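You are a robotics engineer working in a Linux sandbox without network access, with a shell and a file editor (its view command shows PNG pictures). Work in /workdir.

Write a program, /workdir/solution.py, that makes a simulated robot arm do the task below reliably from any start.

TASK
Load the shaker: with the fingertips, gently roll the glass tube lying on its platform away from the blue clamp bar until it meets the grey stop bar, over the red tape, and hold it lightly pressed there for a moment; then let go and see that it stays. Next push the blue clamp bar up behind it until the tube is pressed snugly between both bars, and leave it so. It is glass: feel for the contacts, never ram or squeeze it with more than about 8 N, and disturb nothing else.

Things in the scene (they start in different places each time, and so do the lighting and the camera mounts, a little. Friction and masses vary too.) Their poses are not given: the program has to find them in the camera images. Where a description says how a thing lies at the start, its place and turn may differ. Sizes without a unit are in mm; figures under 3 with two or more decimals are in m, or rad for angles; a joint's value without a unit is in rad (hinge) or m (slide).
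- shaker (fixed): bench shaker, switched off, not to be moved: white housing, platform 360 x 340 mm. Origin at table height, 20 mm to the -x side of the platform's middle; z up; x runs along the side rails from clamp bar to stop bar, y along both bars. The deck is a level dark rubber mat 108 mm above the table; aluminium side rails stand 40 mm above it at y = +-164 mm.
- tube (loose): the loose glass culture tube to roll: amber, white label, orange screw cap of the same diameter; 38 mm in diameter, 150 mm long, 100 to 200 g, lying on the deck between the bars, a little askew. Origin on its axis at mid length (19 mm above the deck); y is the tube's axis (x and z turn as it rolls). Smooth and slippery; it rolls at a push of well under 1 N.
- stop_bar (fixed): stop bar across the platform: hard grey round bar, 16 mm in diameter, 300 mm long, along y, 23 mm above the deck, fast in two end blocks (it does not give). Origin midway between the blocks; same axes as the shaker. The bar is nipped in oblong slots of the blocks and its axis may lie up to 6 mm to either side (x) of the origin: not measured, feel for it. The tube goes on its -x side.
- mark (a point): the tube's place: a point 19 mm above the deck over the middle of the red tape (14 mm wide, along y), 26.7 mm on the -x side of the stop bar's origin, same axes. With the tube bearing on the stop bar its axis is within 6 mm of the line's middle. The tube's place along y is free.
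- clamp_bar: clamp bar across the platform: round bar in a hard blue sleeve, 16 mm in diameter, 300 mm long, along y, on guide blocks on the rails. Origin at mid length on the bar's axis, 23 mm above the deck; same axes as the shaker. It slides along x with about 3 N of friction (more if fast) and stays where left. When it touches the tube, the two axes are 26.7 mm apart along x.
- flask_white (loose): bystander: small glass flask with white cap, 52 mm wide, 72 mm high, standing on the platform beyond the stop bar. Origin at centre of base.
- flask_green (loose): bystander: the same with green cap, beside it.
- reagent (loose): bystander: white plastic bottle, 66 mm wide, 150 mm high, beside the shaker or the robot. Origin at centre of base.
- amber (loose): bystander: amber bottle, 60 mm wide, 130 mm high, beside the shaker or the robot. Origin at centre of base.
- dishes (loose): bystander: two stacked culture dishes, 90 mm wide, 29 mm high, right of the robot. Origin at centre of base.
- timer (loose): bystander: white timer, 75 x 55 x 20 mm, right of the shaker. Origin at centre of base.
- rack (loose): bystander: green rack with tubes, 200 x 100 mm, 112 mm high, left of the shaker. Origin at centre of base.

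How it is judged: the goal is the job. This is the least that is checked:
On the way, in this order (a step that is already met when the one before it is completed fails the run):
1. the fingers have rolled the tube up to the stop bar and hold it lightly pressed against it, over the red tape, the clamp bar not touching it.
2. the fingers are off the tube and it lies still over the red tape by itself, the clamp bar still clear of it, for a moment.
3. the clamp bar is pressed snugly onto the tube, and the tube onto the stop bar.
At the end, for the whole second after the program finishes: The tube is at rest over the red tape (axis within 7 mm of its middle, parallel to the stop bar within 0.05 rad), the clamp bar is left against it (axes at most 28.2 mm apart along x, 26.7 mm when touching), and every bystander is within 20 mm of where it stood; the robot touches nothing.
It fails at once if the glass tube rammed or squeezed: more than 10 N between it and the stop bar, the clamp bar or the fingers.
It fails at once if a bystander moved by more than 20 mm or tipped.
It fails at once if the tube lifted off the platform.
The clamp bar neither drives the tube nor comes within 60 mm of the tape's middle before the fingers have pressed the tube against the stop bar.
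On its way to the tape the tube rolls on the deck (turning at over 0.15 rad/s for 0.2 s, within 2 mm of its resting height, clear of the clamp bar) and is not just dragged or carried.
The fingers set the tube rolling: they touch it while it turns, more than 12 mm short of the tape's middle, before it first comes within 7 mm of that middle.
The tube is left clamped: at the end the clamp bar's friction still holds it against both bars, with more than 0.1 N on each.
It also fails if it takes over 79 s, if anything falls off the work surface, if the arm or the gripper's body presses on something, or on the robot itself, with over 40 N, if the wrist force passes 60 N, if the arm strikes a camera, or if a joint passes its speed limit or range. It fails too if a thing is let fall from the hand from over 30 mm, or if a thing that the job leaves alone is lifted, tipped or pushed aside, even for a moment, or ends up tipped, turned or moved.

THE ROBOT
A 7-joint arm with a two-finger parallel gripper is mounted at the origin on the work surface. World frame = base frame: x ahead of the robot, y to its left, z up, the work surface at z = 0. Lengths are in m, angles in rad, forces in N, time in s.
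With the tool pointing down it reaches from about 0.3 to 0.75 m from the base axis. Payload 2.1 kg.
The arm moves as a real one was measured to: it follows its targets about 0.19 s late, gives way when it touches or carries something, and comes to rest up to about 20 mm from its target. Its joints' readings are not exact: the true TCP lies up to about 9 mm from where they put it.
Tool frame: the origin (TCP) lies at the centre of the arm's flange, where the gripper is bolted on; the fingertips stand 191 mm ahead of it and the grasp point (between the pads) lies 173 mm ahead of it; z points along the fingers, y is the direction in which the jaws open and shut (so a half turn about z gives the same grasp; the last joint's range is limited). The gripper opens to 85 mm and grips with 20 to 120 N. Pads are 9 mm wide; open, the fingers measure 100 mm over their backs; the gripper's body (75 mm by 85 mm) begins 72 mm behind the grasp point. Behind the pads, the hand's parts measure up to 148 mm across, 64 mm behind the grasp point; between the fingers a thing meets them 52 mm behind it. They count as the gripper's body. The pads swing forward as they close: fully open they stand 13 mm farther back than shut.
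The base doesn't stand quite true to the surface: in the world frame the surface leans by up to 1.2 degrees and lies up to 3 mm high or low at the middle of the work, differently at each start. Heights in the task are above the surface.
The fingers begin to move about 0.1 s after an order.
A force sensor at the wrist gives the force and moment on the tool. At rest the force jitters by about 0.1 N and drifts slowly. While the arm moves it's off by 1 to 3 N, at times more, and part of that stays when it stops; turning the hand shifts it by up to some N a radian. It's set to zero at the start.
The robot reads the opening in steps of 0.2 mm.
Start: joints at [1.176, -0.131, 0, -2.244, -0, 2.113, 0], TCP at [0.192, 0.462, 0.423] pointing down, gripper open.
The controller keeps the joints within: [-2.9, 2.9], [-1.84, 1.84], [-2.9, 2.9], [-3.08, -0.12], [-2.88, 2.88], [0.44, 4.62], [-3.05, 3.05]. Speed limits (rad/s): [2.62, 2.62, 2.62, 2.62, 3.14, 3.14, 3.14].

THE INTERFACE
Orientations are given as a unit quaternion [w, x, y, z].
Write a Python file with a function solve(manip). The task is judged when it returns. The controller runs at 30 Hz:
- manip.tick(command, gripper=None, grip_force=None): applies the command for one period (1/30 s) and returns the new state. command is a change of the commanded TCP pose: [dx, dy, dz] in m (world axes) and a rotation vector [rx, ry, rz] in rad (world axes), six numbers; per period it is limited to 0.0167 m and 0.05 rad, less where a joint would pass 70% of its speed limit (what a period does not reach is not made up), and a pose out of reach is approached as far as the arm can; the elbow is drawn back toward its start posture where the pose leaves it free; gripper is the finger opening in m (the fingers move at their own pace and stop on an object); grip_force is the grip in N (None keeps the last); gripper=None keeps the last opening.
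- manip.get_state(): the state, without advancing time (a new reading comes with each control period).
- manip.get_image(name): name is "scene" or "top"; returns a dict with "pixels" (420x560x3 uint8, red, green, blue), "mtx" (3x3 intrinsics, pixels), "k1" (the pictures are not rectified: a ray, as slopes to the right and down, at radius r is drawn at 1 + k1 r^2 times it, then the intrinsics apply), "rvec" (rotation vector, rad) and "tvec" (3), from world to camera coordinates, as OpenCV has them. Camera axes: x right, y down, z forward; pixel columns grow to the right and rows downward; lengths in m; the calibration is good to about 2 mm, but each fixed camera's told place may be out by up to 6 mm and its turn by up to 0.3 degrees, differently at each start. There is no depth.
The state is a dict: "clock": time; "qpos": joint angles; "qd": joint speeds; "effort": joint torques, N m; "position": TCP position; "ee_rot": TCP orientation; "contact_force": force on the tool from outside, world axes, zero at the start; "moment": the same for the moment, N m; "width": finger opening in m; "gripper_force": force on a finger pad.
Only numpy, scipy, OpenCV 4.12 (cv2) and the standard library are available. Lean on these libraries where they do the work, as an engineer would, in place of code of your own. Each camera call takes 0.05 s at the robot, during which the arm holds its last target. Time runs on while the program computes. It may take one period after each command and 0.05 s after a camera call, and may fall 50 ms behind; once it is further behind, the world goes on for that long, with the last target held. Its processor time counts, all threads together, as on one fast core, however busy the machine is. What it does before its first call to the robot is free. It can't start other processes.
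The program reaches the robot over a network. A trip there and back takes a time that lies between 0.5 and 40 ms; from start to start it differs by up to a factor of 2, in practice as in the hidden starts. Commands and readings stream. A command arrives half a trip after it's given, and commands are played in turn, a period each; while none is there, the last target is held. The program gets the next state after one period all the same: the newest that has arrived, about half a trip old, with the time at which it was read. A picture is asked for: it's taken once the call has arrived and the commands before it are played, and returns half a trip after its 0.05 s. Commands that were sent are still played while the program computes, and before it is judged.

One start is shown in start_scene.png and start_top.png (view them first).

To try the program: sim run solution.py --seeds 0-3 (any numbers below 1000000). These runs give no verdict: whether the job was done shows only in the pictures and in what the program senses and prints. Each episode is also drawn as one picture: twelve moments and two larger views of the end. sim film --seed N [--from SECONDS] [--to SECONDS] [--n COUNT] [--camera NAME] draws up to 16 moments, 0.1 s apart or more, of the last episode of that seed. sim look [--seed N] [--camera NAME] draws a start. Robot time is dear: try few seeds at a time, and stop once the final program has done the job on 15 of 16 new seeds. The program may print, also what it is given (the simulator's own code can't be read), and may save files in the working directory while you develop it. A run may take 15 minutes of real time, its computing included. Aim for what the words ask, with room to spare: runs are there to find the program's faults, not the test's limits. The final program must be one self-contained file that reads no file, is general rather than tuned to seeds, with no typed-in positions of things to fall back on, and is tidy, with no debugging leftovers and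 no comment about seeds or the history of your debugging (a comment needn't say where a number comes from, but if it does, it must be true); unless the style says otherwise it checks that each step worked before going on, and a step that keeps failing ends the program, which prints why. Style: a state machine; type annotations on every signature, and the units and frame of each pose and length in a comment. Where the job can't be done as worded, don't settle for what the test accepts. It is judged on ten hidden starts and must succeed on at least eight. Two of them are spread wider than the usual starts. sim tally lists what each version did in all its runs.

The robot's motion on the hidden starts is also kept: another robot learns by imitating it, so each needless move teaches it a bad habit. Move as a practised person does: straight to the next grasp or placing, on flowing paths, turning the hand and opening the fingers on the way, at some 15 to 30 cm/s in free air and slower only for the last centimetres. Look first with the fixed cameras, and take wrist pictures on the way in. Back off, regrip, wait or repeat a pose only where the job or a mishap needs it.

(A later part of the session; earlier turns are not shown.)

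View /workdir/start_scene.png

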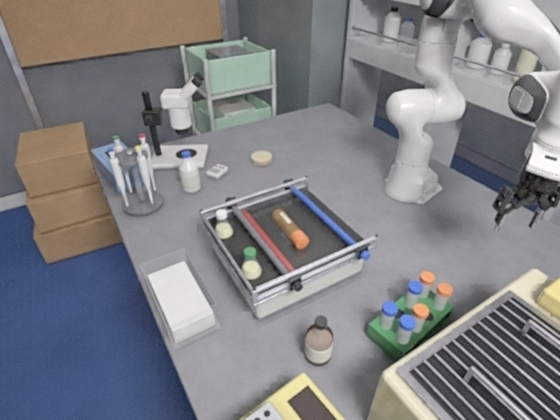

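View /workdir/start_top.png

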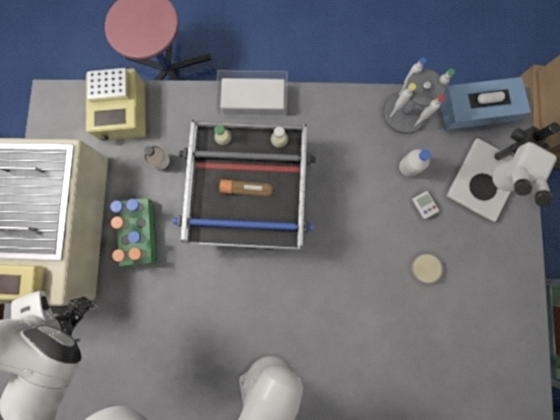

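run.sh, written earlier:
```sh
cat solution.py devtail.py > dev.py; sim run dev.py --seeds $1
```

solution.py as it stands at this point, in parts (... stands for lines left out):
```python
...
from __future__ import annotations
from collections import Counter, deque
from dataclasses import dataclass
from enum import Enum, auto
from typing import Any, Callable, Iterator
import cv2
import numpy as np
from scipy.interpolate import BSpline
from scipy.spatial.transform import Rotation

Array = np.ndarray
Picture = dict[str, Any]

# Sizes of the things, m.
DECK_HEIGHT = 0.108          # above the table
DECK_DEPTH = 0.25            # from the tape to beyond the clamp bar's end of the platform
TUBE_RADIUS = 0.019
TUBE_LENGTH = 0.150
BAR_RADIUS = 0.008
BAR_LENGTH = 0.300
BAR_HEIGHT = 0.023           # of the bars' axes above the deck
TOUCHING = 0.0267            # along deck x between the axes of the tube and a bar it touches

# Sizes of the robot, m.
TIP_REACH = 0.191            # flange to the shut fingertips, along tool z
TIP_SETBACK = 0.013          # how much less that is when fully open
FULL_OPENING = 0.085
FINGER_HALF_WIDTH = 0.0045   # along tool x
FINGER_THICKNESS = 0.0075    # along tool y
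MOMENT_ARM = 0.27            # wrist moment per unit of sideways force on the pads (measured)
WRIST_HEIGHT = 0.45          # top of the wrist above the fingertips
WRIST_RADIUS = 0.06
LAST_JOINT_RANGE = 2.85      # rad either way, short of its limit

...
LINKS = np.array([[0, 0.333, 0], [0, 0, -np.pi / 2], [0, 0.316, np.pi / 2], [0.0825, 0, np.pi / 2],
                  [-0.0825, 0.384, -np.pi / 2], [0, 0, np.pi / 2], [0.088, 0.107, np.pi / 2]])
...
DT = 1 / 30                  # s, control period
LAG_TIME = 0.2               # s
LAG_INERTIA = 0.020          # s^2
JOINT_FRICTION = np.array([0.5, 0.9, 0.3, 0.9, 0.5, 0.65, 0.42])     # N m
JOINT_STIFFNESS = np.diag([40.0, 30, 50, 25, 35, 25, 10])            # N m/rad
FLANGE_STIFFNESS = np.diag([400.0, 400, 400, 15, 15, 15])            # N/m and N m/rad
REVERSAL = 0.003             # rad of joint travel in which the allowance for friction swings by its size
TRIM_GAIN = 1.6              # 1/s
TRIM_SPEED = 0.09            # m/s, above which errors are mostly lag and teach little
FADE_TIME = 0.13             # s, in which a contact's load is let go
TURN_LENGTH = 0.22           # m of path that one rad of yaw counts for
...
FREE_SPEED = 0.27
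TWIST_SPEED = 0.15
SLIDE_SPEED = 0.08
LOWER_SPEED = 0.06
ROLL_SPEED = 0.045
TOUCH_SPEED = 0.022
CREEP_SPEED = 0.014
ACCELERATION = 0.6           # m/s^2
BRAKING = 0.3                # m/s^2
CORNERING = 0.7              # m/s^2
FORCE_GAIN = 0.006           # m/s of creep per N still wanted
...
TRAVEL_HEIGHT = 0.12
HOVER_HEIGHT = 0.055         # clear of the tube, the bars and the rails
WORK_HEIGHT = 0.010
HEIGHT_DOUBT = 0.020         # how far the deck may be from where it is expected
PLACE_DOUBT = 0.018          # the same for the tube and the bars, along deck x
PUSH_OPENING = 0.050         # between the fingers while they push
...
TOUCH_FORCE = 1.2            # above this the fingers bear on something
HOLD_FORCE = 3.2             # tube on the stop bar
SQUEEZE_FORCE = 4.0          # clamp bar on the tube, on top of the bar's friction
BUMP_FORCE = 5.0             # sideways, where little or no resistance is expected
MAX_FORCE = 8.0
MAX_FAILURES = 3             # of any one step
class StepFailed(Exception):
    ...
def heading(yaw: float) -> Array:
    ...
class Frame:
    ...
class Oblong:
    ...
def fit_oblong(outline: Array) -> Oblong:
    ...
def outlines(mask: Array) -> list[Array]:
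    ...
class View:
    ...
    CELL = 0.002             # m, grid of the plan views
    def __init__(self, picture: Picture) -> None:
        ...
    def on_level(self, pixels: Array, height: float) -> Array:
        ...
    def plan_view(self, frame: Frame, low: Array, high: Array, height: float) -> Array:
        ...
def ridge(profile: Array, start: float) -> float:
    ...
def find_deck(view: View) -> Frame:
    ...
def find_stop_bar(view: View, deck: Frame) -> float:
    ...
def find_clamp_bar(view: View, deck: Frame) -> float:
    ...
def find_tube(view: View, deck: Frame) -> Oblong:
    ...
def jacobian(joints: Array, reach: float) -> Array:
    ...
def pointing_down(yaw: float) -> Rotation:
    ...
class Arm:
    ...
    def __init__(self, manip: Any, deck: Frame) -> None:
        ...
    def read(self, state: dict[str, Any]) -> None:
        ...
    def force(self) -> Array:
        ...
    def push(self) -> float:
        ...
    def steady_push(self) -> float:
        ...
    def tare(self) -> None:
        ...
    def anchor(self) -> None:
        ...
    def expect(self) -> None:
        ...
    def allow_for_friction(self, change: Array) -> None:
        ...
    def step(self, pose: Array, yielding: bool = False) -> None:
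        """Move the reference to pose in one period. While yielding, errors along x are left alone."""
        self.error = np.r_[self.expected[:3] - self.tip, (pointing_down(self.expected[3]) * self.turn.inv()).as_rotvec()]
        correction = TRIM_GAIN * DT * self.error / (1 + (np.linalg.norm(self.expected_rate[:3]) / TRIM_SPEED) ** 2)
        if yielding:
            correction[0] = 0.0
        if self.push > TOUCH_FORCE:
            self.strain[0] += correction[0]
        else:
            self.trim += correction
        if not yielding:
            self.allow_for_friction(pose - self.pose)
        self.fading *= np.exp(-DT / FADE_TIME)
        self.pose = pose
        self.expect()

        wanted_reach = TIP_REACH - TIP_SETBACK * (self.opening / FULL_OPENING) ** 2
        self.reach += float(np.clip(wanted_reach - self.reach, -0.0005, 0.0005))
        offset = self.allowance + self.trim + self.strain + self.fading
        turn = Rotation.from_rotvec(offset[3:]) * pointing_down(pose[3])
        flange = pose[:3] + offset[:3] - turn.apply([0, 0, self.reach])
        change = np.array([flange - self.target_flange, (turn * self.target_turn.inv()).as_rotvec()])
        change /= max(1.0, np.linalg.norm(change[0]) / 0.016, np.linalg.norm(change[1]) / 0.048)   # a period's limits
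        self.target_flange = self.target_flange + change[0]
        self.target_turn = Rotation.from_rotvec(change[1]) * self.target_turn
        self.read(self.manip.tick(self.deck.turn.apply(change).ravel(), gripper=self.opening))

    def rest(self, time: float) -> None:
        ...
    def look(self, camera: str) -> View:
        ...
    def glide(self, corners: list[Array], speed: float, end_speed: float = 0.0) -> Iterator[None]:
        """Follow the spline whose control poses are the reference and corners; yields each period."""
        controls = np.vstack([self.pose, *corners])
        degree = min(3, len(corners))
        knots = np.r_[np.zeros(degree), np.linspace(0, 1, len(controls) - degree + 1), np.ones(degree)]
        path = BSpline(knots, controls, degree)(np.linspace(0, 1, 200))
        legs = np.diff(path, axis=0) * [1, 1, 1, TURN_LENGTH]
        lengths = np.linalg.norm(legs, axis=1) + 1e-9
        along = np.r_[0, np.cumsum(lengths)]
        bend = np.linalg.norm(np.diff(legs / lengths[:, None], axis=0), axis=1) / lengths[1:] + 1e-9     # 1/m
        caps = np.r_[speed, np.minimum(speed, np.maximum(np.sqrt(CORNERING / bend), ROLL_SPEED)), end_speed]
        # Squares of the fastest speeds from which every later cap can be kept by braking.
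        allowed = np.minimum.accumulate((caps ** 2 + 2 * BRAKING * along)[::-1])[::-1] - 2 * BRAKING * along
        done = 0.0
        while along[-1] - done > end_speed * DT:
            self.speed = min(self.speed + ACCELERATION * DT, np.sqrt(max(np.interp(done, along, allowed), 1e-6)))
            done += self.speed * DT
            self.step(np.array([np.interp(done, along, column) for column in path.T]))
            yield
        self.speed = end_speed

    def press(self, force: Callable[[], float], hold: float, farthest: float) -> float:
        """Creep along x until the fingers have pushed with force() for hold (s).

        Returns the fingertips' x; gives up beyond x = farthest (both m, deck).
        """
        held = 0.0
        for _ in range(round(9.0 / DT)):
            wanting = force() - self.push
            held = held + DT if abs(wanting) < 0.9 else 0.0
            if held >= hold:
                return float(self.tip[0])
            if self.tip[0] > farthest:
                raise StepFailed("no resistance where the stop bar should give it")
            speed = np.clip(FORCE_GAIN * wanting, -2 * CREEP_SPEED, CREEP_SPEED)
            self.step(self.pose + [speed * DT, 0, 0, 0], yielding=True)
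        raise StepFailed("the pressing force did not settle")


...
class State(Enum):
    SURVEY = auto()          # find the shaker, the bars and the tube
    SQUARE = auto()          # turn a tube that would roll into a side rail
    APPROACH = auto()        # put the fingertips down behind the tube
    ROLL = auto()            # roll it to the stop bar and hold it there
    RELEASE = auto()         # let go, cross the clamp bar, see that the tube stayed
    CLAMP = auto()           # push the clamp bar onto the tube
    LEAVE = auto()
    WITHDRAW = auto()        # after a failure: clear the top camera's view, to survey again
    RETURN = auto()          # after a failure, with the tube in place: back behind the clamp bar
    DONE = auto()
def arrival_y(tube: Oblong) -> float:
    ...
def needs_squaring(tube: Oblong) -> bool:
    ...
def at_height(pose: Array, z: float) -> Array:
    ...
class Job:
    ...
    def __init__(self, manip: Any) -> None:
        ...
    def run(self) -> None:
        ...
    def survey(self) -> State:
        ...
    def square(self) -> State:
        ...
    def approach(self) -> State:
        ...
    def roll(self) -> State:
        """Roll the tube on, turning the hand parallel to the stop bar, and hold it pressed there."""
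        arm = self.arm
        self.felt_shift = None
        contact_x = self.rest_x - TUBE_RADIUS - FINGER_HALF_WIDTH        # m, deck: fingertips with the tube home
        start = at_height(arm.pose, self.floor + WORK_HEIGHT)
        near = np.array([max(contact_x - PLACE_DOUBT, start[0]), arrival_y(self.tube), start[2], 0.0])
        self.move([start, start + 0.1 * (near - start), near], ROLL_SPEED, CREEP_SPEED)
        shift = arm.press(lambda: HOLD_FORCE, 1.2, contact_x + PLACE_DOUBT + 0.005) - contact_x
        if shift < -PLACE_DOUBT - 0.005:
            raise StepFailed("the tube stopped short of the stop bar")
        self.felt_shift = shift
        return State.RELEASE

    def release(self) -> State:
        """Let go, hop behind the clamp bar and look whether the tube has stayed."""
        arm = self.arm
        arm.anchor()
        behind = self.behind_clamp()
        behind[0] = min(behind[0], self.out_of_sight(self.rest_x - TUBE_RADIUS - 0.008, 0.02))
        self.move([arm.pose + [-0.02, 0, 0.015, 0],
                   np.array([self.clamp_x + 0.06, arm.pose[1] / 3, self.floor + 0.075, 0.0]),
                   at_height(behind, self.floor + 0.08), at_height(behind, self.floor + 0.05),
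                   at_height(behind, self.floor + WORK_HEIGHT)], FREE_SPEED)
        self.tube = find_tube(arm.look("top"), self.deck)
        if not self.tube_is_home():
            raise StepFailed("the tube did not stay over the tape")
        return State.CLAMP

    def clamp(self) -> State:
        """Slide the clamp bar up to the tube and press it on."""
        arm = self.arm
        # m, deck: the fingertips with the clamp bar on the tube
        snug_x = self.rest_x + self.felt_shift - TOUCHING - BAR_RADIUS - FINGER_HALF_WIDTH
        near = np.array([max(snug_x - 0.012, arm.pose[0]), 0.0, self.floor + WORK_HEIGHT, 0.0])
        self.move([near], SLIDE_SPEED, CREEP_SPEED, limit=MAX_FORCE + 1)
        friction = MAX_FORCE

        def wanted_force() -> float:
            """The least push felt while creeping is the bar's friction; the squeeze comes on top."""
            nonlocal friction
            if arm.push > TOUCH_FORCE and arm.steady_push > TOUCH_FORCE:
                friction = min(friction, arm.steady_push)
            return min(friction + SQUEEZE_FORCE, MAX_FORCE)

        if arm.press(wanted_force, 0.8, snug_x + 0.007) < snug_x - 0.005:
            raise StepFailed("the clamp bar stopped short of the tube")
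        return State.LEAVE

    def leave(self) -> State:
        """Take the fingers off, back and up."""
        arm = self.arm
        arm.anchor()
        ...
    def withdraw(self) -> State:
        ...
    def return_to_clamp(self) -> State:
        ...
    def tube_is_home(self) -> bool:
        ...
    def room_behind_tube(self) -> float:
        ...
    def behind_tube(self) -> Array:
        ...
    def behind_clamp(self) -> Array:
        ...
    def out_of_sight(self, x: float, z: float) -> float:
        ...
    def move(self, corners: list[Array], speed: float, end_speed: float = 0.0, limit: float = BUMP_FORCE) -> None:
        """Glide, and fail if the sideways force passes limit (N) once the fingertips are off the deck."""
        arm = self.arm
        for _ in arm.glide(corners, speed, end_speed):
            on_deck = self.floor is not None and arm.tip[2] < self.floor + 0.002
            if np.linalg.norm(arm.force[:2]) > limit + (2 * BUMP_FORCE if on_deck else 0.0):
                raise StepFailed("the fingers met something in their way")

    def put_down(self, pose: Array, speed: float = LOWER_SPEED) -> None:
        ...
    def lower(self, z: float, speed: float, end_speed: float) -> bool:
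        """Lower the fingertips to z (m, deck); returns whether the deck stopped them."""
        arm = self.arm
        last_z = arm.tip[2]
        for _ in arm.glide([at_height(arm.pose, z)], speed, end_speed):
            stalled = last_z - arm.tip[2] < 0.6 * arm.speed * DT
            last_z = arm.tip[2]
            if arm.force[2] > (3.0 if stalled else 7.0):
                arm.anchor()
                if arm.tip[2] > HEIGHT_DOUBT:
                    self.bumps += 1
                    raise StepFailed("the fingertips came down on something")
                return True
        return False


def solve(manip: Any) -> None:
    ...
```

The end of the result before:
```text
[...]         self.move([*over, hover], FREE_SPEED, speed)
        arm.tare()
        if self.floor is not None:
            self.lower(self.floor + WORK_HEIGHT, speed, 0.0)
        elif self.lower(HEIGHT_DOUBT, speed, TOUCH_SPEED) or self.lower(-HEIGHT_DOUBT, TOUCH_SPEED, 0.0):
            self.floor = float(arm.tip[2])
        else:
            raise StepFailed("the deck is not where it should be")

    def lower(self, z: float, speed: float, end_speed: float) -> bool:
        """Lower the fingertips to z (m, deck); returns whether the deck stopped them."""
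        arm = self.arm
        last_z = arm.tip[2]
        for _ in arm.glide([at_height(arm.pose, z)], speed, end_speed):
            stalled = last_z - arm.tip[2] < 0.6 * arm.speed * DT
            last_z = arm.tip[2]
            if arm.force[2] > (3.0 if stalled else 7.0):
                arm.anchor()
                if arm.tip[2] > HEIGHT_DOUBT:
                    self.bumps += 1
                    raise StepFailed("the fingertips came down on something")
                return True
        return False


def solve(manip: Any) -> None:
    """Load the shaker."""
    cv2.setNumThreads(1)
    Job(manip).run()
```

```bash
cd /workdir; python3 - <<'E'
import pickle,glob,numpy as np
for f in glob.glob('data/r_*'):
    L=pickle.load(open(f,'rb'))['log']; ix=[i for i,l in enumerate(L) if l['tag'].endswith('.lo') and l['floor'] is None]
    fz=np.array([L[i]['f'][2] for i in ix]+[L[ix[-1]+k]['f'][2] for k in(1,2,3)]); z=np.array([L[i]['tip'][2] for i in ix]+[L[ix[-1]+k]['tip'][2] for k in(1,2,3)])*1e3
    print(f[7:12],'max fast %.1f slow %.1f (med %.1f)'%(fz[1:15].max(),fz[-16:-5].max(),np.median(fz[-16:-5])),np.round(fz[-6:],1),np.round(-np.diff(z)[-6:]*30))
E
```

```text
bd427 max fast 0.3 slow -0.3 (med -0.5) [-0.5 -0.4 -0.2  8.9  6.7  6.2] [18. 17. 18. 11. -2.  1.]
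89c78 max fast -0.3 slow -0.5 (med -0.9) [-0.9 -0.9 -1.  14.1  5.4  5.2] [17. 17. 17. 14. -2.  0.]
927f6 max fast 0.5 slow -0.1 (med -0.7) [-0.7  6.1  2.   5.7  6.2  5.5] [17. 20. -2.  2. -0. -0.]
aaec5 max fast 0.4 slow 0.6 (med 0.1) [0.4 0.3 0.2 7.2 6.7 8.1] [19. 19. 21. 19.  0.  3.]
03635 max fast 0.2 slow -0.2 (med -0.5) [-0.4 -0.3 -0.2 12.5  2.5  8.2] [22. 21. 22. 19. -4.  3.]
3c8c8 max fast 0.3 slow 0.1 (med -0.3) [-0.3 -0.3  1.9  4.9  6.5  6.1] [13. 14. 14.  4.  1.  0.]
c3b8b max fast -0.2 slow 2.3 (med 0.8) [ 0.6  0.8  1.  13.7  4.6  6.6] [23. 25. 26. 22. -3.  3.]
60120 max fast 0.1 slow -0.8 (med -1.1) [-1.  -1.  -0.9 10.6  5.8  5.2] [18. 22. 21. 10. -2. -0.]
14e5c max fast 0.0 slow 0.1 (med -0.3) [-0.4 -0.4 -0.8  9.8  5.8  5.7] [21. 21. 24. 13. -2. -0.]
d607d max fast 5.3 slow -0.3 (med -0.8) [-0.4 -0.4 -0.4 10.   4.4  5.2] [17. 17. 17. 12. -5.  2.]
47573 max fast 0.9 slow -0.3 (med -0.4) [-0.3 -0.1 -0.5 11.9  5.3  6.1] [17. 18. 19. 14. -2. -1.]
8ccba max fast -0.5 slow -0.9 (med -1.2) [-1.2 -0.9  1.8  3.9  5.4  5.3] [22. 22. 23.  1.  1.  1.]
```

```bash
cd /workdir; python3 - <<'E'
import pickle,numpy as np
L=pickle.load(open('data/r_c3b8b.pkl','rb'))['log']
for l in [l for l in L if l['tag']=='app.lo'][::3]: print(np.round(l['tip']*1e3,1),np.round(l['f'],1))
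from solution import *
P=pickle.load(open('data/r_c3b8b.pkl','rb'))['pics']; d=find_deck(View(P[0])); print([find_clamp_bar(View(p),d) for p in P])
print([np.round(l['tip'][0]*1e3,1) for l in L if l['tag']=='cla' and l['f'][0]<-2][:1])
E
```

```text
[-164.2   10.1   67.1] [-0.1 -0.  -0.6]
[-162.6    7.9   57.8] [-0.1  0.1 -1. ]
[-161.6    8.2   51.5] [-0.1  0.2 -1.3]
[-161.     9.5   48. ] [-0.1  0.3 -0.6]
[-160.7   10.7   45.9] [-0.1  0.3 -0.6]
[-160.7   11.3   44.1] [-0.1  0.3 -0.2]
[-160.9   11.6   42.2] [-0.1  0.2 -0.1]
[-161.2   11.7   39.7] [-0.2  0.2 -0.4]
[-161.6   11.9   36.8] [-0.2  0.2  0.4]
[-161.9   12.2   33.7] [-0.2  0.2 -0.5]
[-162.1   12.5   30.5] [-0.2  0.2 -1. ]
[-162.3   12.7   27.3] [-0.2  0.2 -0.6]
[-162.4   12.9   24.2] [-0.1  0.2  0.1]
[-161.9   13.1   21.5] [0.2 0.2 0.5]
[-161.4   13.2   19.3] [0.3 0.3 0.2]
[-160.9   13.3   17.4] [0.4 0.3 0.5]
[-160.5   13.3   15.7] [0.6 0.3 0.5]
[-160.2   13.3   14. ] [0.7 0.3 0.7]
[-160.1   13.4   12. ] [0.7 0.3 1. ]
[-159.7   13.5    9.9] [1.3 0.4 1. ]
[-159.7   13.5    7.5] [1.2 0.4 1. ]
[-0.1896347233073749, -0.1895910008510955, -0.038703702863559536]
[np.float64(-193.0)]
```

```bash
cd /workdir; python3 - <<'E'
s=open('solution.py').read()
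def rep(a,b):
    global s
    assert s.count(a)==1,(s.count(a),a)
    s=s.replace(a,b)
rep("            if arm.force[2] > (3.0 if stalled else 7.0):","""            rubbing = 2 * max(arm.force[0], 0.0)          # N: the most that brushing the clamp bar holds it up
            if arm.force[2] - rubbing > (3.0 if stalled else 7.0):""")
rep("""        self.error = np.r_[self.expected[:3] - self.tip, (pointing_down(self.expected[3]) * self.turn.inv()).as_rotvec()]
        correction = TRIM_GAIN * DT * self.error /""","""        error = np.r_[self.expected[:3] - self.tip, (pointing_down(self.expected[3]) * self.turn.inv()).as_rotvec()]
        correction = TRIM_GAIN * DT * error /""")
rep("DECK_DEPTH = 0.25            # from the tape to beyond the clamp bar's end of the platform","DECK_DEPTH = 0.26            # how far before the tape the deck is searched")
rep("FINGER_HALF_WIDTH = 0.0045   # along tool x","FINGER_HALF_WIDTH = 0.0045   # along tool x, at the tip")
rep('"no resistance where the stop bar should give it"','"no resistance where it should be felt"')
rep('''        if arm.press(wanted_force, 0.8, snug_x + 0.007) < snug_x - 0.005:
            raise StepFailed("the clamp bar stopped short of the tube")
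''','''        short = snug_x - arm.press(wanted_force, 0.8, snug_x + 0.007)
        if short > 0.005:
            raise StepFailed(f"the clamp bar stopped {1000 * short:.0f} mm short of the tube")
        print(f"Clamp bar pressed on with {arm.steady_push - friction:.1f} N over its friction of {friction:.1f} N, "
              f"{1000 * abs(short):.1f} mm from where the tube should stop it.")
''')
rep('''            raise StepFailed("the tube did not stay over the tape")
''','''            raise StepFailed("the tube did not stay over the tape")
        print(f"The tube stays {1000 * abs(self.tube.centre[0]):.1f} mm from the tape's middle, "
              f"{abs(self.tube.yaw):.3f} rad askew.")
''')
rep('''        """Follow the spline whose control poses are the reference and corners; yields each period."""''','''        """Follow the spline whose control points are the reference and the hand poses in corners.

        Speeds are in m/s. Yields each period, so that the caller can watch the forces.
        """''')
rep('''        """Glide, and fail if the sideways force passes limit (N) once the fingertips are off the deck."""''','''        """Glide, and fail if the sideways force passes limit (N), or more while the fingertips rub the deck."""''')
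rep("        snug_x = self.rest_x","        snug_x = self.rest_x")
rep('''        """Move the reference to pose in one period.''','''        """Move the reference to the hand pose in one period.''')
rep("        contact_x = self.rest_x","        contact_x = self.rest_x")
open('solution.py','w').write(s)
E
awk 'length>120{print FILENAME": "FNR}' solution.py; sed -n '/def anchor/,/def press/p' solution.py; sim run solution.py --seeds 1000-1007
```

```text
    def anchor(self) -> None:
        """Restart the reference from where the hand is, letting any load on it fade out."""
        across = self.turn.apply([1, 0, 0])
        self.pose = np.r_[self.tip, np.unwrap([self.pose[3], np.arctan2(across[1], across[0])])[1]]
        self.speed = 0.0                                  # m/s, of the reference
        self.expected = self.pose.copy()                  # the pose of a lagging, frictionless arm ...
        self.expected_rate = np.zeros(4)                  # ... and its change per s
        self.strain = np.zeros(6)
        ahead = np.r_[self.target_flange + self.target_turn.apply([0, 0, self.reach]) - self.tip,
                      (self.target_turn * pointing_down(self.pose[3]).inv()).as_rotvec()]
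        self.fading = ahead - self.allowance - self.trim

    def expect(self) -> None:
        """Advance the model of the lagging arm by one period."""
        self.expected_rate += DT * (self.pose - self.expected - LAG_TIME * self.expected_rate) / LAG_INERTIA
        self.expected += DT * self.expected_rate

    def allow_for_friction(self, change: Array) -> None:
        """Lead each joint by what its friction holds it back, for a change of the hand pose."""
        at_flange = jacobian(self.joints, 0.0)
        at_tip = np.kron(np.eye(2), self.deck.turn.inv().as_matrix()) @ jacobian(self.joints, self.reach)
        travel = np.linalg.pinv(at_tip)[:, [0, 1, 2, 5]] @ change
        self.dragging = np.clip(self.dragging + travel / REVERSAL, -1, 1)
        stiffness = JOINT_STIFFNESS + at_flange.T @ FLANGE_STIFFNESS @ at_flange
        self.allowance += 0.6 * (at_tip @ np.linalg.solve(stiffness, JOINT_FRICTION * self.dragging) - self.allowance)

    def step(self, pose: Array, yielding: bool = False) -> None:
        """Move the reference to the hand pose in one period. While yielding, errors along x are left alone."""
        error = np.r_[self.expected[:3] - self.tip, (pointing_down(self.expected[3]) * self.turn.inv()).as_rotvec()]
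        correction = TRIM_GAIN * DT * error / (1 + (np.linalg.norm(self.expected_rate[:3]) / TRIM_SPEED) ** 2)
        if yielding:
            correction[0] = 0.0
        if self.push > TOUCH_FORCE:
            self.strain[0] += correction[0]
        else:
            self.trim += correction
        if not yielding:
            self.allow_for_friction(pose - self.pose)
        self.fading *= np.exp(-DT / FADE_TIME)
        self.pose = pose
        self.expect()

        wanted_reach = TIP_REACH - TIP_SETBACK * (self.opening / FULL_OPENING) ** 2
        self.reach += float(np.clip(wanted_reach - self.reach, -0.0005, 0.0005))
        offset = self.allowance + self.trim + self.strain + self.fading
        turn = Rotation.from_rotvec(offset[3:]) * pointing_down(pose[3])
        flange = pose[:3] + offset[:3] - turn.apply([0, 0, self.reach])
        change = np.array([flange - self.target_flange, (turn * self.target_turn.inv()).as_rotvec()])
        change /= max(1.0, np.linalg.norm(change[0]) / 0.016, np.linalg.norm(change[1]) / 0.048)   # a period's limits
        self.target_flange = self.target_flange + change[0]
        self.target_turn = Rotation.from_rotvec(change[1]) * self.target_turn
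        self.read(self.manip.tick(self.deck.turn.apply(change).ravel(), gripper=self.opening))

    def rest(self, time: float) -> None:
        """Keep the reference where it is for time (s)."""
        for _ in range(round(time / DT)):
            self.step(self.pose)

    def look(self, camera: str) -> View:
        """A picture; the arm runs on toward its target meanwhile."""
        picture = self.manip.get_image(camera)
        self.expect()
        self.expect()
        return View(picture)

    def glide(self, corners: list[Array], speed: float, end_speed: float = 0.0) -> Iterator[None]:
        """Follow the spline whose control points are the reference and the hand poses in corners.

        Speeds are in m/s. Yields each period, so that the caller can watch the forces.
        """
        controls = np.vstack([self.pose, *corners])
        degree = min(3, len(corners))
        knots = np.r_[np.zeros(degree), np.linspace(0, 1, len(controls) - degree + 1), np.ones(degree)]
        path = BSpline(knots, controls, degree)(np.linspace(0, 1, 200))
        legs = np.diff(path, axis=0) * [1, 1, 1, TURN_LENGTH]
        lengths = np.linalg.norm(legs, axis=1) + 1e-9
        along = np.r_[0, np.cumsum(lengths)]
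        bend = np.linalg.norm(np.diff(legs / lengths[:, None], axis=0), axis=1) / lengths[1:] + 1e-9     # 1/m
        caps = np.r_[speed, np.minimum(speed, np.maximum(np.sqrt(CORNERING / bend), ROLL_SPEED)), end_speed]
        # Squares of the fastest speeds from which every later cap can be kept by braking.
        allowed = np.minimum.accumulate((caps ** 2 + 2 * BRAKING * along)[::-1])[::-1] - 2 * BRAKING * along
        done = 0.0
        while along[-1] - done > end_speed * DT:
            self.speed = min(self.speed + ACCELERATION * DT, np.sqrt(max(np.interp(done, along, allowed), 1e-6)))
            done += self.speed * DT
            self.step(np.array([np.interp(done, along, column) for column in path.T]))
            yield
        self.speed = end_speed

    def press(self, force: Callable[[], float], hold: float, farthest: float) -> float:
seed 1000: ran (17.82 s, 0.13 s of it while the program computed)
  peaks (forces smoothed over 0.04 s; joint_speed as a share of its limit): {'wrist_N': 9.17, 'joint_speed': 0.33}
  printed:
    The tube stays 0.8 mm from the tape's middle, 0.010 rad askew.
    Clamp bar pressed on with 4.0 N over its friction of 3.4 N, 1.6 mm from where the tube should stop it.
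    The tube is clamped over the tape.
seed 1001: ran (18.42 s, 0.3 s of it while the program computed)
  peaks (forces smoothed over 0.04 s; joint_speed as a share of its limit): {'wrist_N': 8.22, 'joint_speed': 0.33}
  printed:
    The tube stays 4.9 mm from the tape's middle, 0.002 rad askew.
    Clamp bar pressed on with 4.0 N over its friction of 3.2 N, 0.3 mm from where the tube should stop it.
    The tube is clamped over the tape.
seed 1002: ran (18.87 s, 0.15 s of it while the program computed)
  peaks (forces smoothed over 0.04 s; joint_speed as a share of its limit): {'wrist_N': 8.8, 'joint_speed': 0.34}
  printed:
    The tube stays 4.2 mm from the tape's middle, 0.004 rad askew.
    Clamp bar pressed on with 4.0 N over its friction of 3.3 N, 0.6 mm from where the tube should stop it.
    The tube is clamped over the tape.
seed 1003: ran (17.92 s)
  peaks (forces smoothed over 0.04 s; joint_speed as a share of its limit): {'wrist_N': 8.44, 'joint_speed': 0.34}
  printed:
    The tube stays 5.2 mm from the tape's middle, 0.003 rad askew.
    Clamp bar pressed on with 4.0 N over its friction of 3.4 N, 0.7 mm from where the tube should stop it.
    The tube is clamped over the tape.
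seed 1004: ran (18.13 s)
  peaks (forces smoothed over 0.04 s; joint_speed as a share of its limit): {'wrist_N': 8.8, 'joint_speed': 0.33}
  printed:
    The tube stays 3.9 mm from the tape's middle, 0.005 rad askew.
    Clamp bar pressed on with 4.0 N over its friction of 3.3 N, 1.4 mm from where the tube should stop it.
    The tube is clamped over the tape.
seed 1005: ran (18.96 s)
  peaks (forces smoothed over 0.04 s; joint_speed as a share of its limit): {'wrist_N': 8.28, 'joint_speed': 0.33}
  printed:
    The tube stays 2.8 mm from the tape's middle, 0.010 rad askew.
    Clamp bar pressed on with 4.0 N over its friction of 3.5 N, 0.7 mm from where the tube should stop it.
    The tube is clamped over the tape.
seed 1006: ran (18.15 s, 0.35 s of it while the program computed)
  peaks (forces smoothed over 0.04 s; joint_speed as a share of its limit): {'wrist_N': 8.91, 'joint_speed': 0.33}
  printed:
    The tube stays 1.0 mm from the tape's middle, 0.001 rad askew.
    Clamp bar pressed on with 4.0 N over its friction of 3.5 N, 1.1 mm from where the tube should stop it.
    The tube is clamped over the tape.
seed 1007: ran (17.14 s, 0.12 s of it while the program computed)
  peaks (forces smoothed over 0.04 s; joint_speed as a share of its limit): {'wrist_N': 8.88, 'joint_speed': 0.34}
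  printed:
    The tube stays 3.3 mm from the tape's middle, 0.004 rad askew.
    Clamp bar pressed on with 4.0 N over its friction of 3.6 N, 1.1 mm from where the tube should stop it.
    The tube is clamped over the tape.
seed 1000 drawn, picture: /workdir/pics/film_36_1000.png
seed 1001 drawn, picture: /workdir/pics/film_36_1001.png
seed 1002 drawn, picture: /workdir/pics/film_36_1002.png
seed 1003 drawn, picture: /workdir/pics/film_36_1003.png
seed 1004 drawn, picture: /workdir/pics/film_36_1004.png
seed 1005 drawn, picture: /workdir/pics/film_36_1005.png
seed 1006 drawn, picture: /workdir/pics/film_36_1006.png
seed 1007 drawn, picture: /workdir/pics/film_36_1007.png
8 run
```

```bash
cd /workdir; sim run solution.py --seeds 1008-1015 | grep -v drawn; python3 - <<'E'
import cv2,glob,numpy as np
for k,S in enumerate((range(1000,1008),range(1008,1016))):
    ims=[]
    for s in S:
        im=cv2.imread(glob.glob(f'/workdir/pics/film_*_{s}.png')[0])[675:,600:][120:370,180:460]; im=cv2.resize(im,None,fx=1.7,fy=1.7,interpolation=2); cv2.putText(im,str(s),(5,22),0,.7,(0,255,255),2); ims.append(im)
    cv2.imwrite(f'/tmp/e{k}.png',np.vstack([np.hstack(ims[:4]),np.hstack(ims[4:])]))
E
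sim tally
```

View /tmp/e0.png

View /tmp/e1.png

```text
seed 1008: ran (17.61 s, 0.17 s of it while the program computed)
  peaks (forces smoothed over 0.04 s; joint_speed as a share of its limit): {'wrist_N': 9.27, 'joint_speed': 0.33}
  printed:
    The tube stays 3.1 mm from the tape's middle, 0.013 rad askew.
    Clamp bar pressed on with 4.0 N over its friction of 3.3 N, 1.9 mm from where the tube should stop it.
    The tube is clamped over the tape.
seed 1009: ran (19.22 s, 0.18 s of it while the program computed)
  peaks (forces smoothed over 0.04 s; joint_speed as a share of its limit): {'wrist_N': 8.91, 'joint_speed': 0.34}
  printed:
    The tube stays 7.0 mm from the tape's middle, 0.002 rad askew.
    Clamp bar pressed on with 4.0 N over its friction of 3.3 N, 1.2 mm from where the tube should stop it.
    The tube is clamped over the tape.
seed 1010: ran (17.88 s, 0.06 s of it while the program computed)
  peaks (forces smoothed over 0.04 s; joint_speed as a share of its limit): {'wrist_N': 8.97, 'joint_speed': 0.32}
  printed:
    The tube stays 6.5 mm from the tape's middle, 0.003 rad askew.
    Clamp bar pressed on with 4.0 N over its friction of 3.4 N, 1.2 mm from where the tube should stop it.
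    The tube is clamped over the tape.
seed 1011: ran (16.02 s, 0.08 s of it while the program computed)
  peaks (forces smoothed over 0.04 s; joint_speed as a share of its limit): {'wrist_N': 8.59, 'joint_speed': 0.34}
  printed:
    The tube stays 6.0 mm from the tape's middle, 0.001 rad askew.
    Clamp bar pressed on with 4.0 N over its friction of 3.4 N, 1.2 mm from where the tube should stop it.
    The tube is clamped over the tape.
seed 1012: ran (15.72 s)
  peaks (forces smoothed over 0.04 s; joint_speed as a share of its limit): {'wrist_N': 8.73, 'joint_speed': 0.33}
  printed:
    The tube stays 6.0 mm from the tape's middle, 0.017 rad askew.
    Clamp bar pressed on with 4.0 N over its friction of 3.4 N, 0.3 mm from where the tube should stop it.
    The tube is clamped over the tape.
seed 1013: ran (18.12 s)
  peaks (forces smoothed over 0.04 s; joint_speed as a share of its limit): {'wrist_N': 7.83, 'joint_speed': 0.33}
  printed:
    The tube stays 3.7 mm from the tape's middle, 0.011 rad askew.
    Clamp bar pressed on with 4.0 N over its friction of 3.4 N, 0.0 mm from where the tube should stop it.
    The tube is clamped over the tape.
seed 1014: ran (17.76 s)
  peaks (forces smoothed over 0.04 s; joint_speed as a share of its limit): {'wrist_N': 8.6, 'joint_speed': 0.33}
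  printed:
    The tube stays 1.6 mm from the tape's middle, 0.011 rad askew.
    Clamp bar pressed on with 4.0 N over its friction of 3.5 N, 0.8 mm from where the tube should stop it.
    The tube is clamped over the tape.
seed 1015: ran (17.16 s)
  peaks (forces smoothed over 0.04 s; joint_speed as a share of its limit): {'wrist_N': 9.54, 'joint_speed': 0.29}
  printed:
    The tube stays 3.5 mm from the tape's middle, 0.003 rad askew.
    Clamp bar pressed on with 4.4 N over its friction of 3.5 N, 0.9 mm from where the tube should stop it.
    The tube is clamped over the tape.
8 run
version 1, grab.py: 8 runs, on seeds 0-7; peak wrist force 0 N, highest fall 0 mm, largest shift of a thing to be left alone 0 mm
version 2, exp1.py: 1 runs, on seeds 3; peak wrist force 11 N, highest fall 0 mm, largest shift of a thing to be left alone 0 mm
version 3, dev.py: 2 runs, on seeds 0,12; peak wrist force 10 N, highest fall 0 mm, largest shift of a thing to be left alone 0 mm
version 4, dev.py: 2 runs, on seeds 0,9; peak wrist force 10 N, highest fall 0 mm, largest shift of a thing to be left alone 0 mm
version 5, dev.py: 2 runs, on seeds 0,38; peak wrist force 9 N, highest fall 0 mm, largest shift of a thing to be left alone 0 mm
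version 6, dev.py: 3 runs, on seeds 9,38,51; peak wrist force 9 N, highest fall 0 mm, largest shift of a thing to be left alone 0 mm
version 7, probe.py: 1 runs, on seeds 12; peak wrist force 9 N, highest fall 0 mm, largest shift of a thing to be left alone 0 mm
version 8, dev.py: 6 runs, on seeds 1-6; peak wrist force 9 N, highest fall 0 mm, largest shift of a thing to be left alone 0 mm
version 9, inj1.py: 1 runs, on seeds 12; peak wrist force 13 N, highest fall 0 mm, largest shift of a thing to be left alone 0 mm
version 10, inj2.py: 1 runs, on seeds 12; peak wrist force 9 N, highest fall 0 mm, largest shift of a thing to be left alone 0 mm
version 11, inj1.py: 1 runs, on seeds 17; peak wrist force 8 N, highest fall 0 mm, largest shift of a thing to be left alone 0 mm
version 12, solution.py as it stands: 16 runs, on seeds 1000-1015; peak wrist force 10 N, highest fall 0 mm, largest shift of a thing to be left alone 0 mm
```

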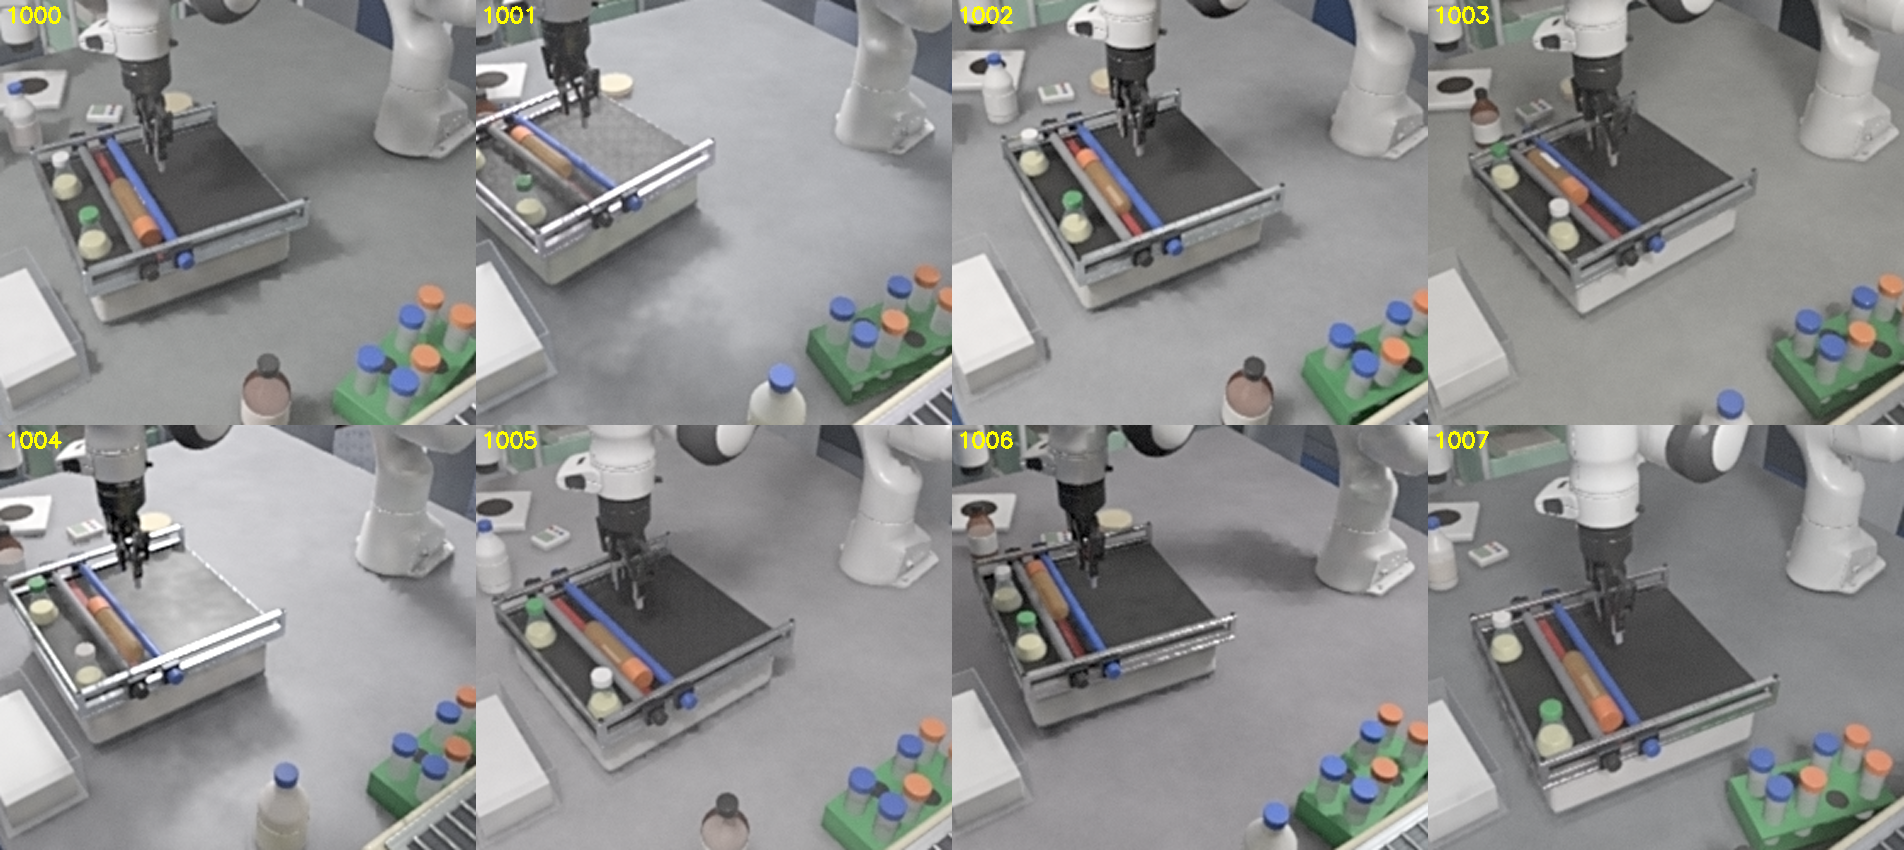

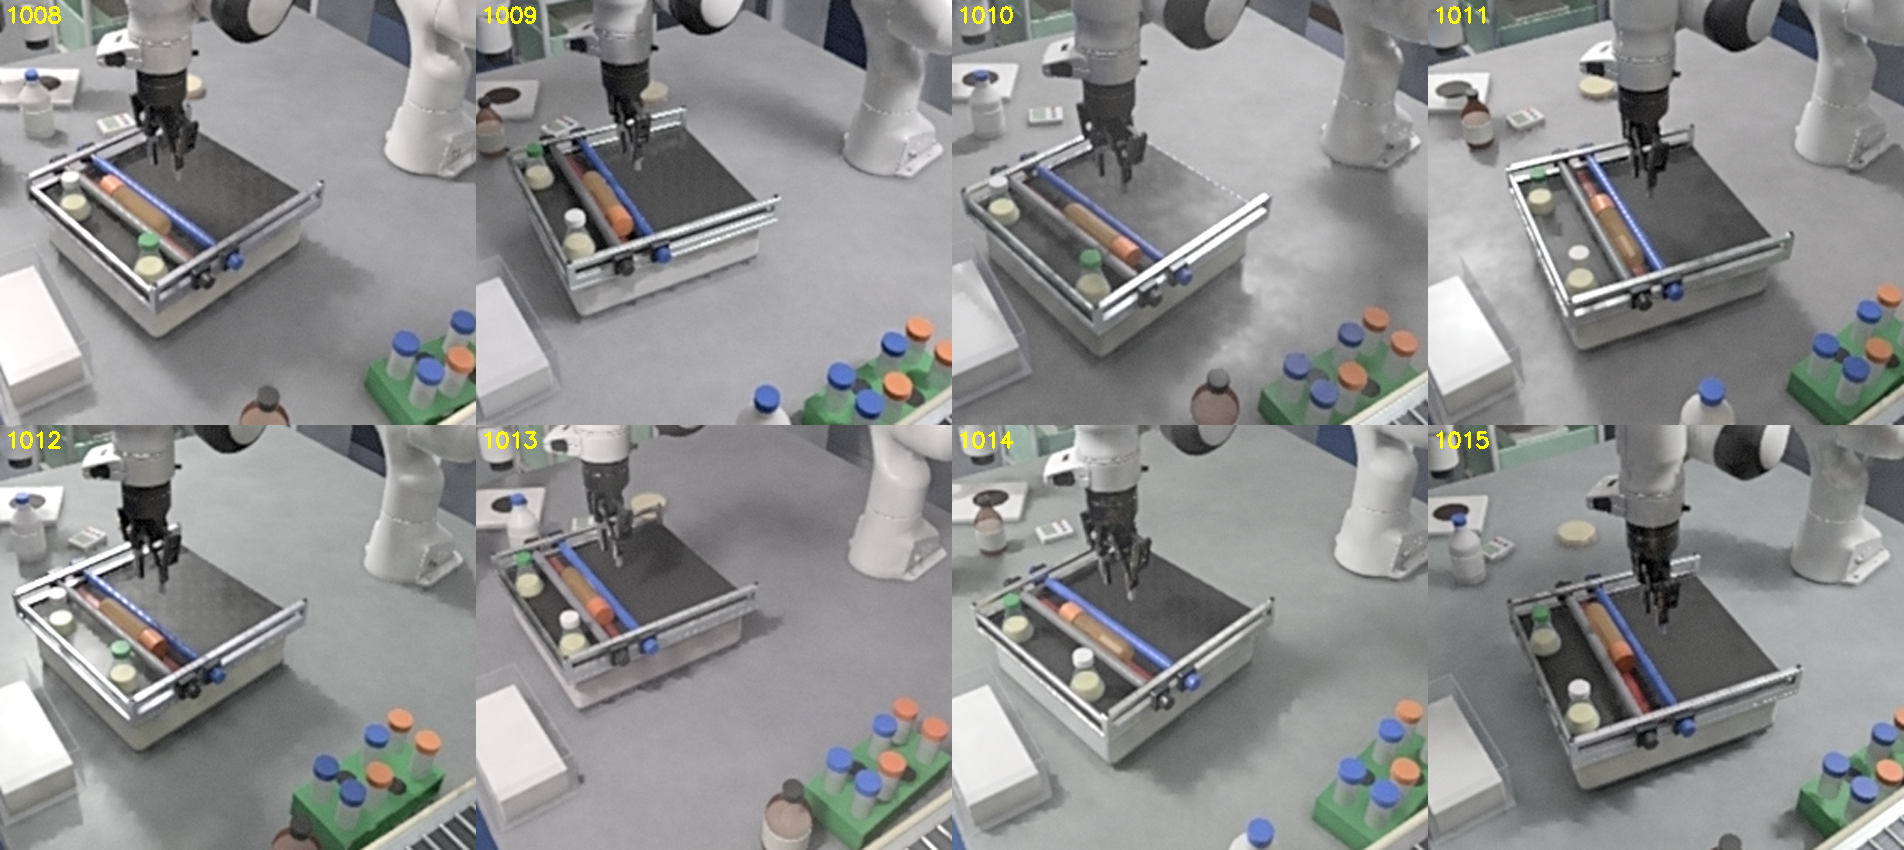

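```bash
cd /workdir; cat solution.py > probe.py; cat >> probe.py <<'E'
def solve(manip):
    import pickle
    j=Job(manip); j.survey(); j.approach(); j.roll(); a=[manip.get_image('scene') for _ in range(3)]; j.release(); j.arm.rest(.3); b=[manip.get_image('scene') for _ in range(3)]
    print(j.rest_x,j.tube)
    pickle.dump((a,b,j.deck.origin,j.deck.turn.as_rotvec()),open('data/rb.pkl','wb'))
E
sim run probe.py --seeds 1009; python3 - <<'E'
from solution import *
import pickle
a,b,o,r=pickle.load(open('data/rb.pkl','rb')); d=Frame(o,Rotation.from_rotvec(r)); ims=[]
for P in (a,b):
    v=View(dict(P[0],pixels=np.mean([p['pixels'] for p in P],0))); print(find_tube(v,d)); v.CELL=.0005
    p=v.plan_view(d,np.array([-.06,-.16]),np.array([.05,.16]),.019); ims.append(p)
    w=np.maximum(p[...,0]-p[...,2]-90,0); print('cap x',-60+.5*np.average(np.arange(w.shape[1]),weights=w.sum(0)))
cv2.imwrite('/tmp/q.png',np.hstack(ims+[128+3*(ims[1]-ims[0])])[...,::-1].clip(0,255).astype(np.uint8))
E
for s in $(seq 100 199); do f=$(sim look --seed $s --camera top | awk '{print $2}'); mv $f looks/t$s.png; done
python3 - <<'E'
from solution import *
import pickle
ref=pickle.load(open('data/s0.pkl','rb'))['top']; W=[]
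for i in range(100,200):
    try:
        v=View(dict(ref,pixels=cv2.imread(f'looks/t{i}.png')[...,::-1].copy())); d=find_deck(v); t=find_tube(v,d); c=find_clamp_bar(v,d)
        W.append((t.length,t.width,c,find_stop_bar(v,d)-TOUCHING,t.centre[0]-c,t.centre[0],needs_squaring(t)))
    except StepFailed as e: print(i,e)
W=np.array(W); print(len(W),np.round(W.min(0),4),np.round(W.max(0),4),W[:,-1].sum())
E
```

View /tmp/q.png

```text
seed 1009: ran (14.73 s)
  peaks (forces smoothed over 0.04 s; joint_speed as a share of its limit): {'wrist_N': 7.63, 'joint_speed': 0.34}
  printed:
    The tube stays 7.0 mm from the tape's middle, 0.002 rad askew.
    -0.006248326919868669 Oblong(centre=array([-0.00702036,  0.02678855]), yaw=0.001985314205271038, length=0.1448796682728916, width=0.03567764582939888)
seed 1009 drawn, picture: /workdir/pics/film_45_1009.png
1 run
Oblong(centre=array([-0.00861388,  0.03198353]), yaw=-0.01501375040483044, length=0.16517661238769893, width=0.03249644526013336)
cap x -8.817178338743744
Oblong(centre=array([-0.00888897,  0.03326321]), yaw=-0.016382643755103565, length=0.16605393141178262, width=0.03160370297985814)
100 [ 0.1392  0.0376 -0.2082 -0.0079  0.0715 -0.1264  0.    ] [ 0.1525  0.0421 -0.1641  0.0073  0.151  -0.0422  1.    ] 13.0
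Traceback (most recent call last):
  File "<stdin>", line 7, in <module>
ZeroDivisionError: Weights sum to zero, can't be normalized
```

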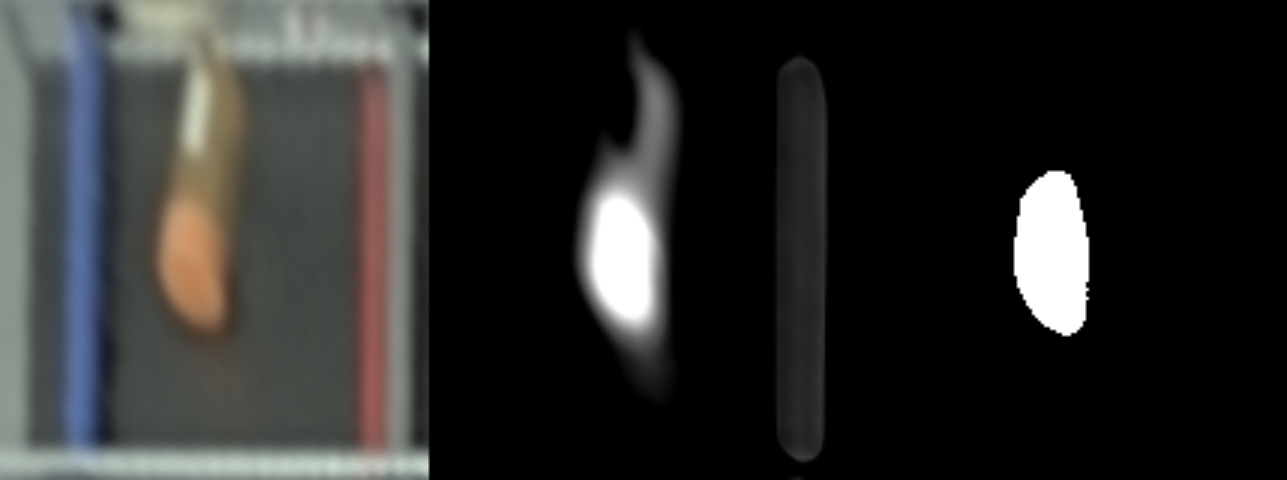

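```bash
cd /workdir; mkdir -p dev && mv chk.py dev.py devtail.py exp1.py fake.py grab.py id2.py ident.py inj1.py inj2.py pl.py plot.py probe.py pv.py run.sh vis.py data looks dev/; rm -rf __pycache__; ls; sim tally | grep "as it stands"
```

```text
dev
pics
solution.py
start_scene.png
start_top.png
version 12, solution.py as it stands: 16 runs, on seeds 1000-1015; peak wrist force 10 N, highest fall 0 mm, largest shift of a thing to be left alone 0 mm
```

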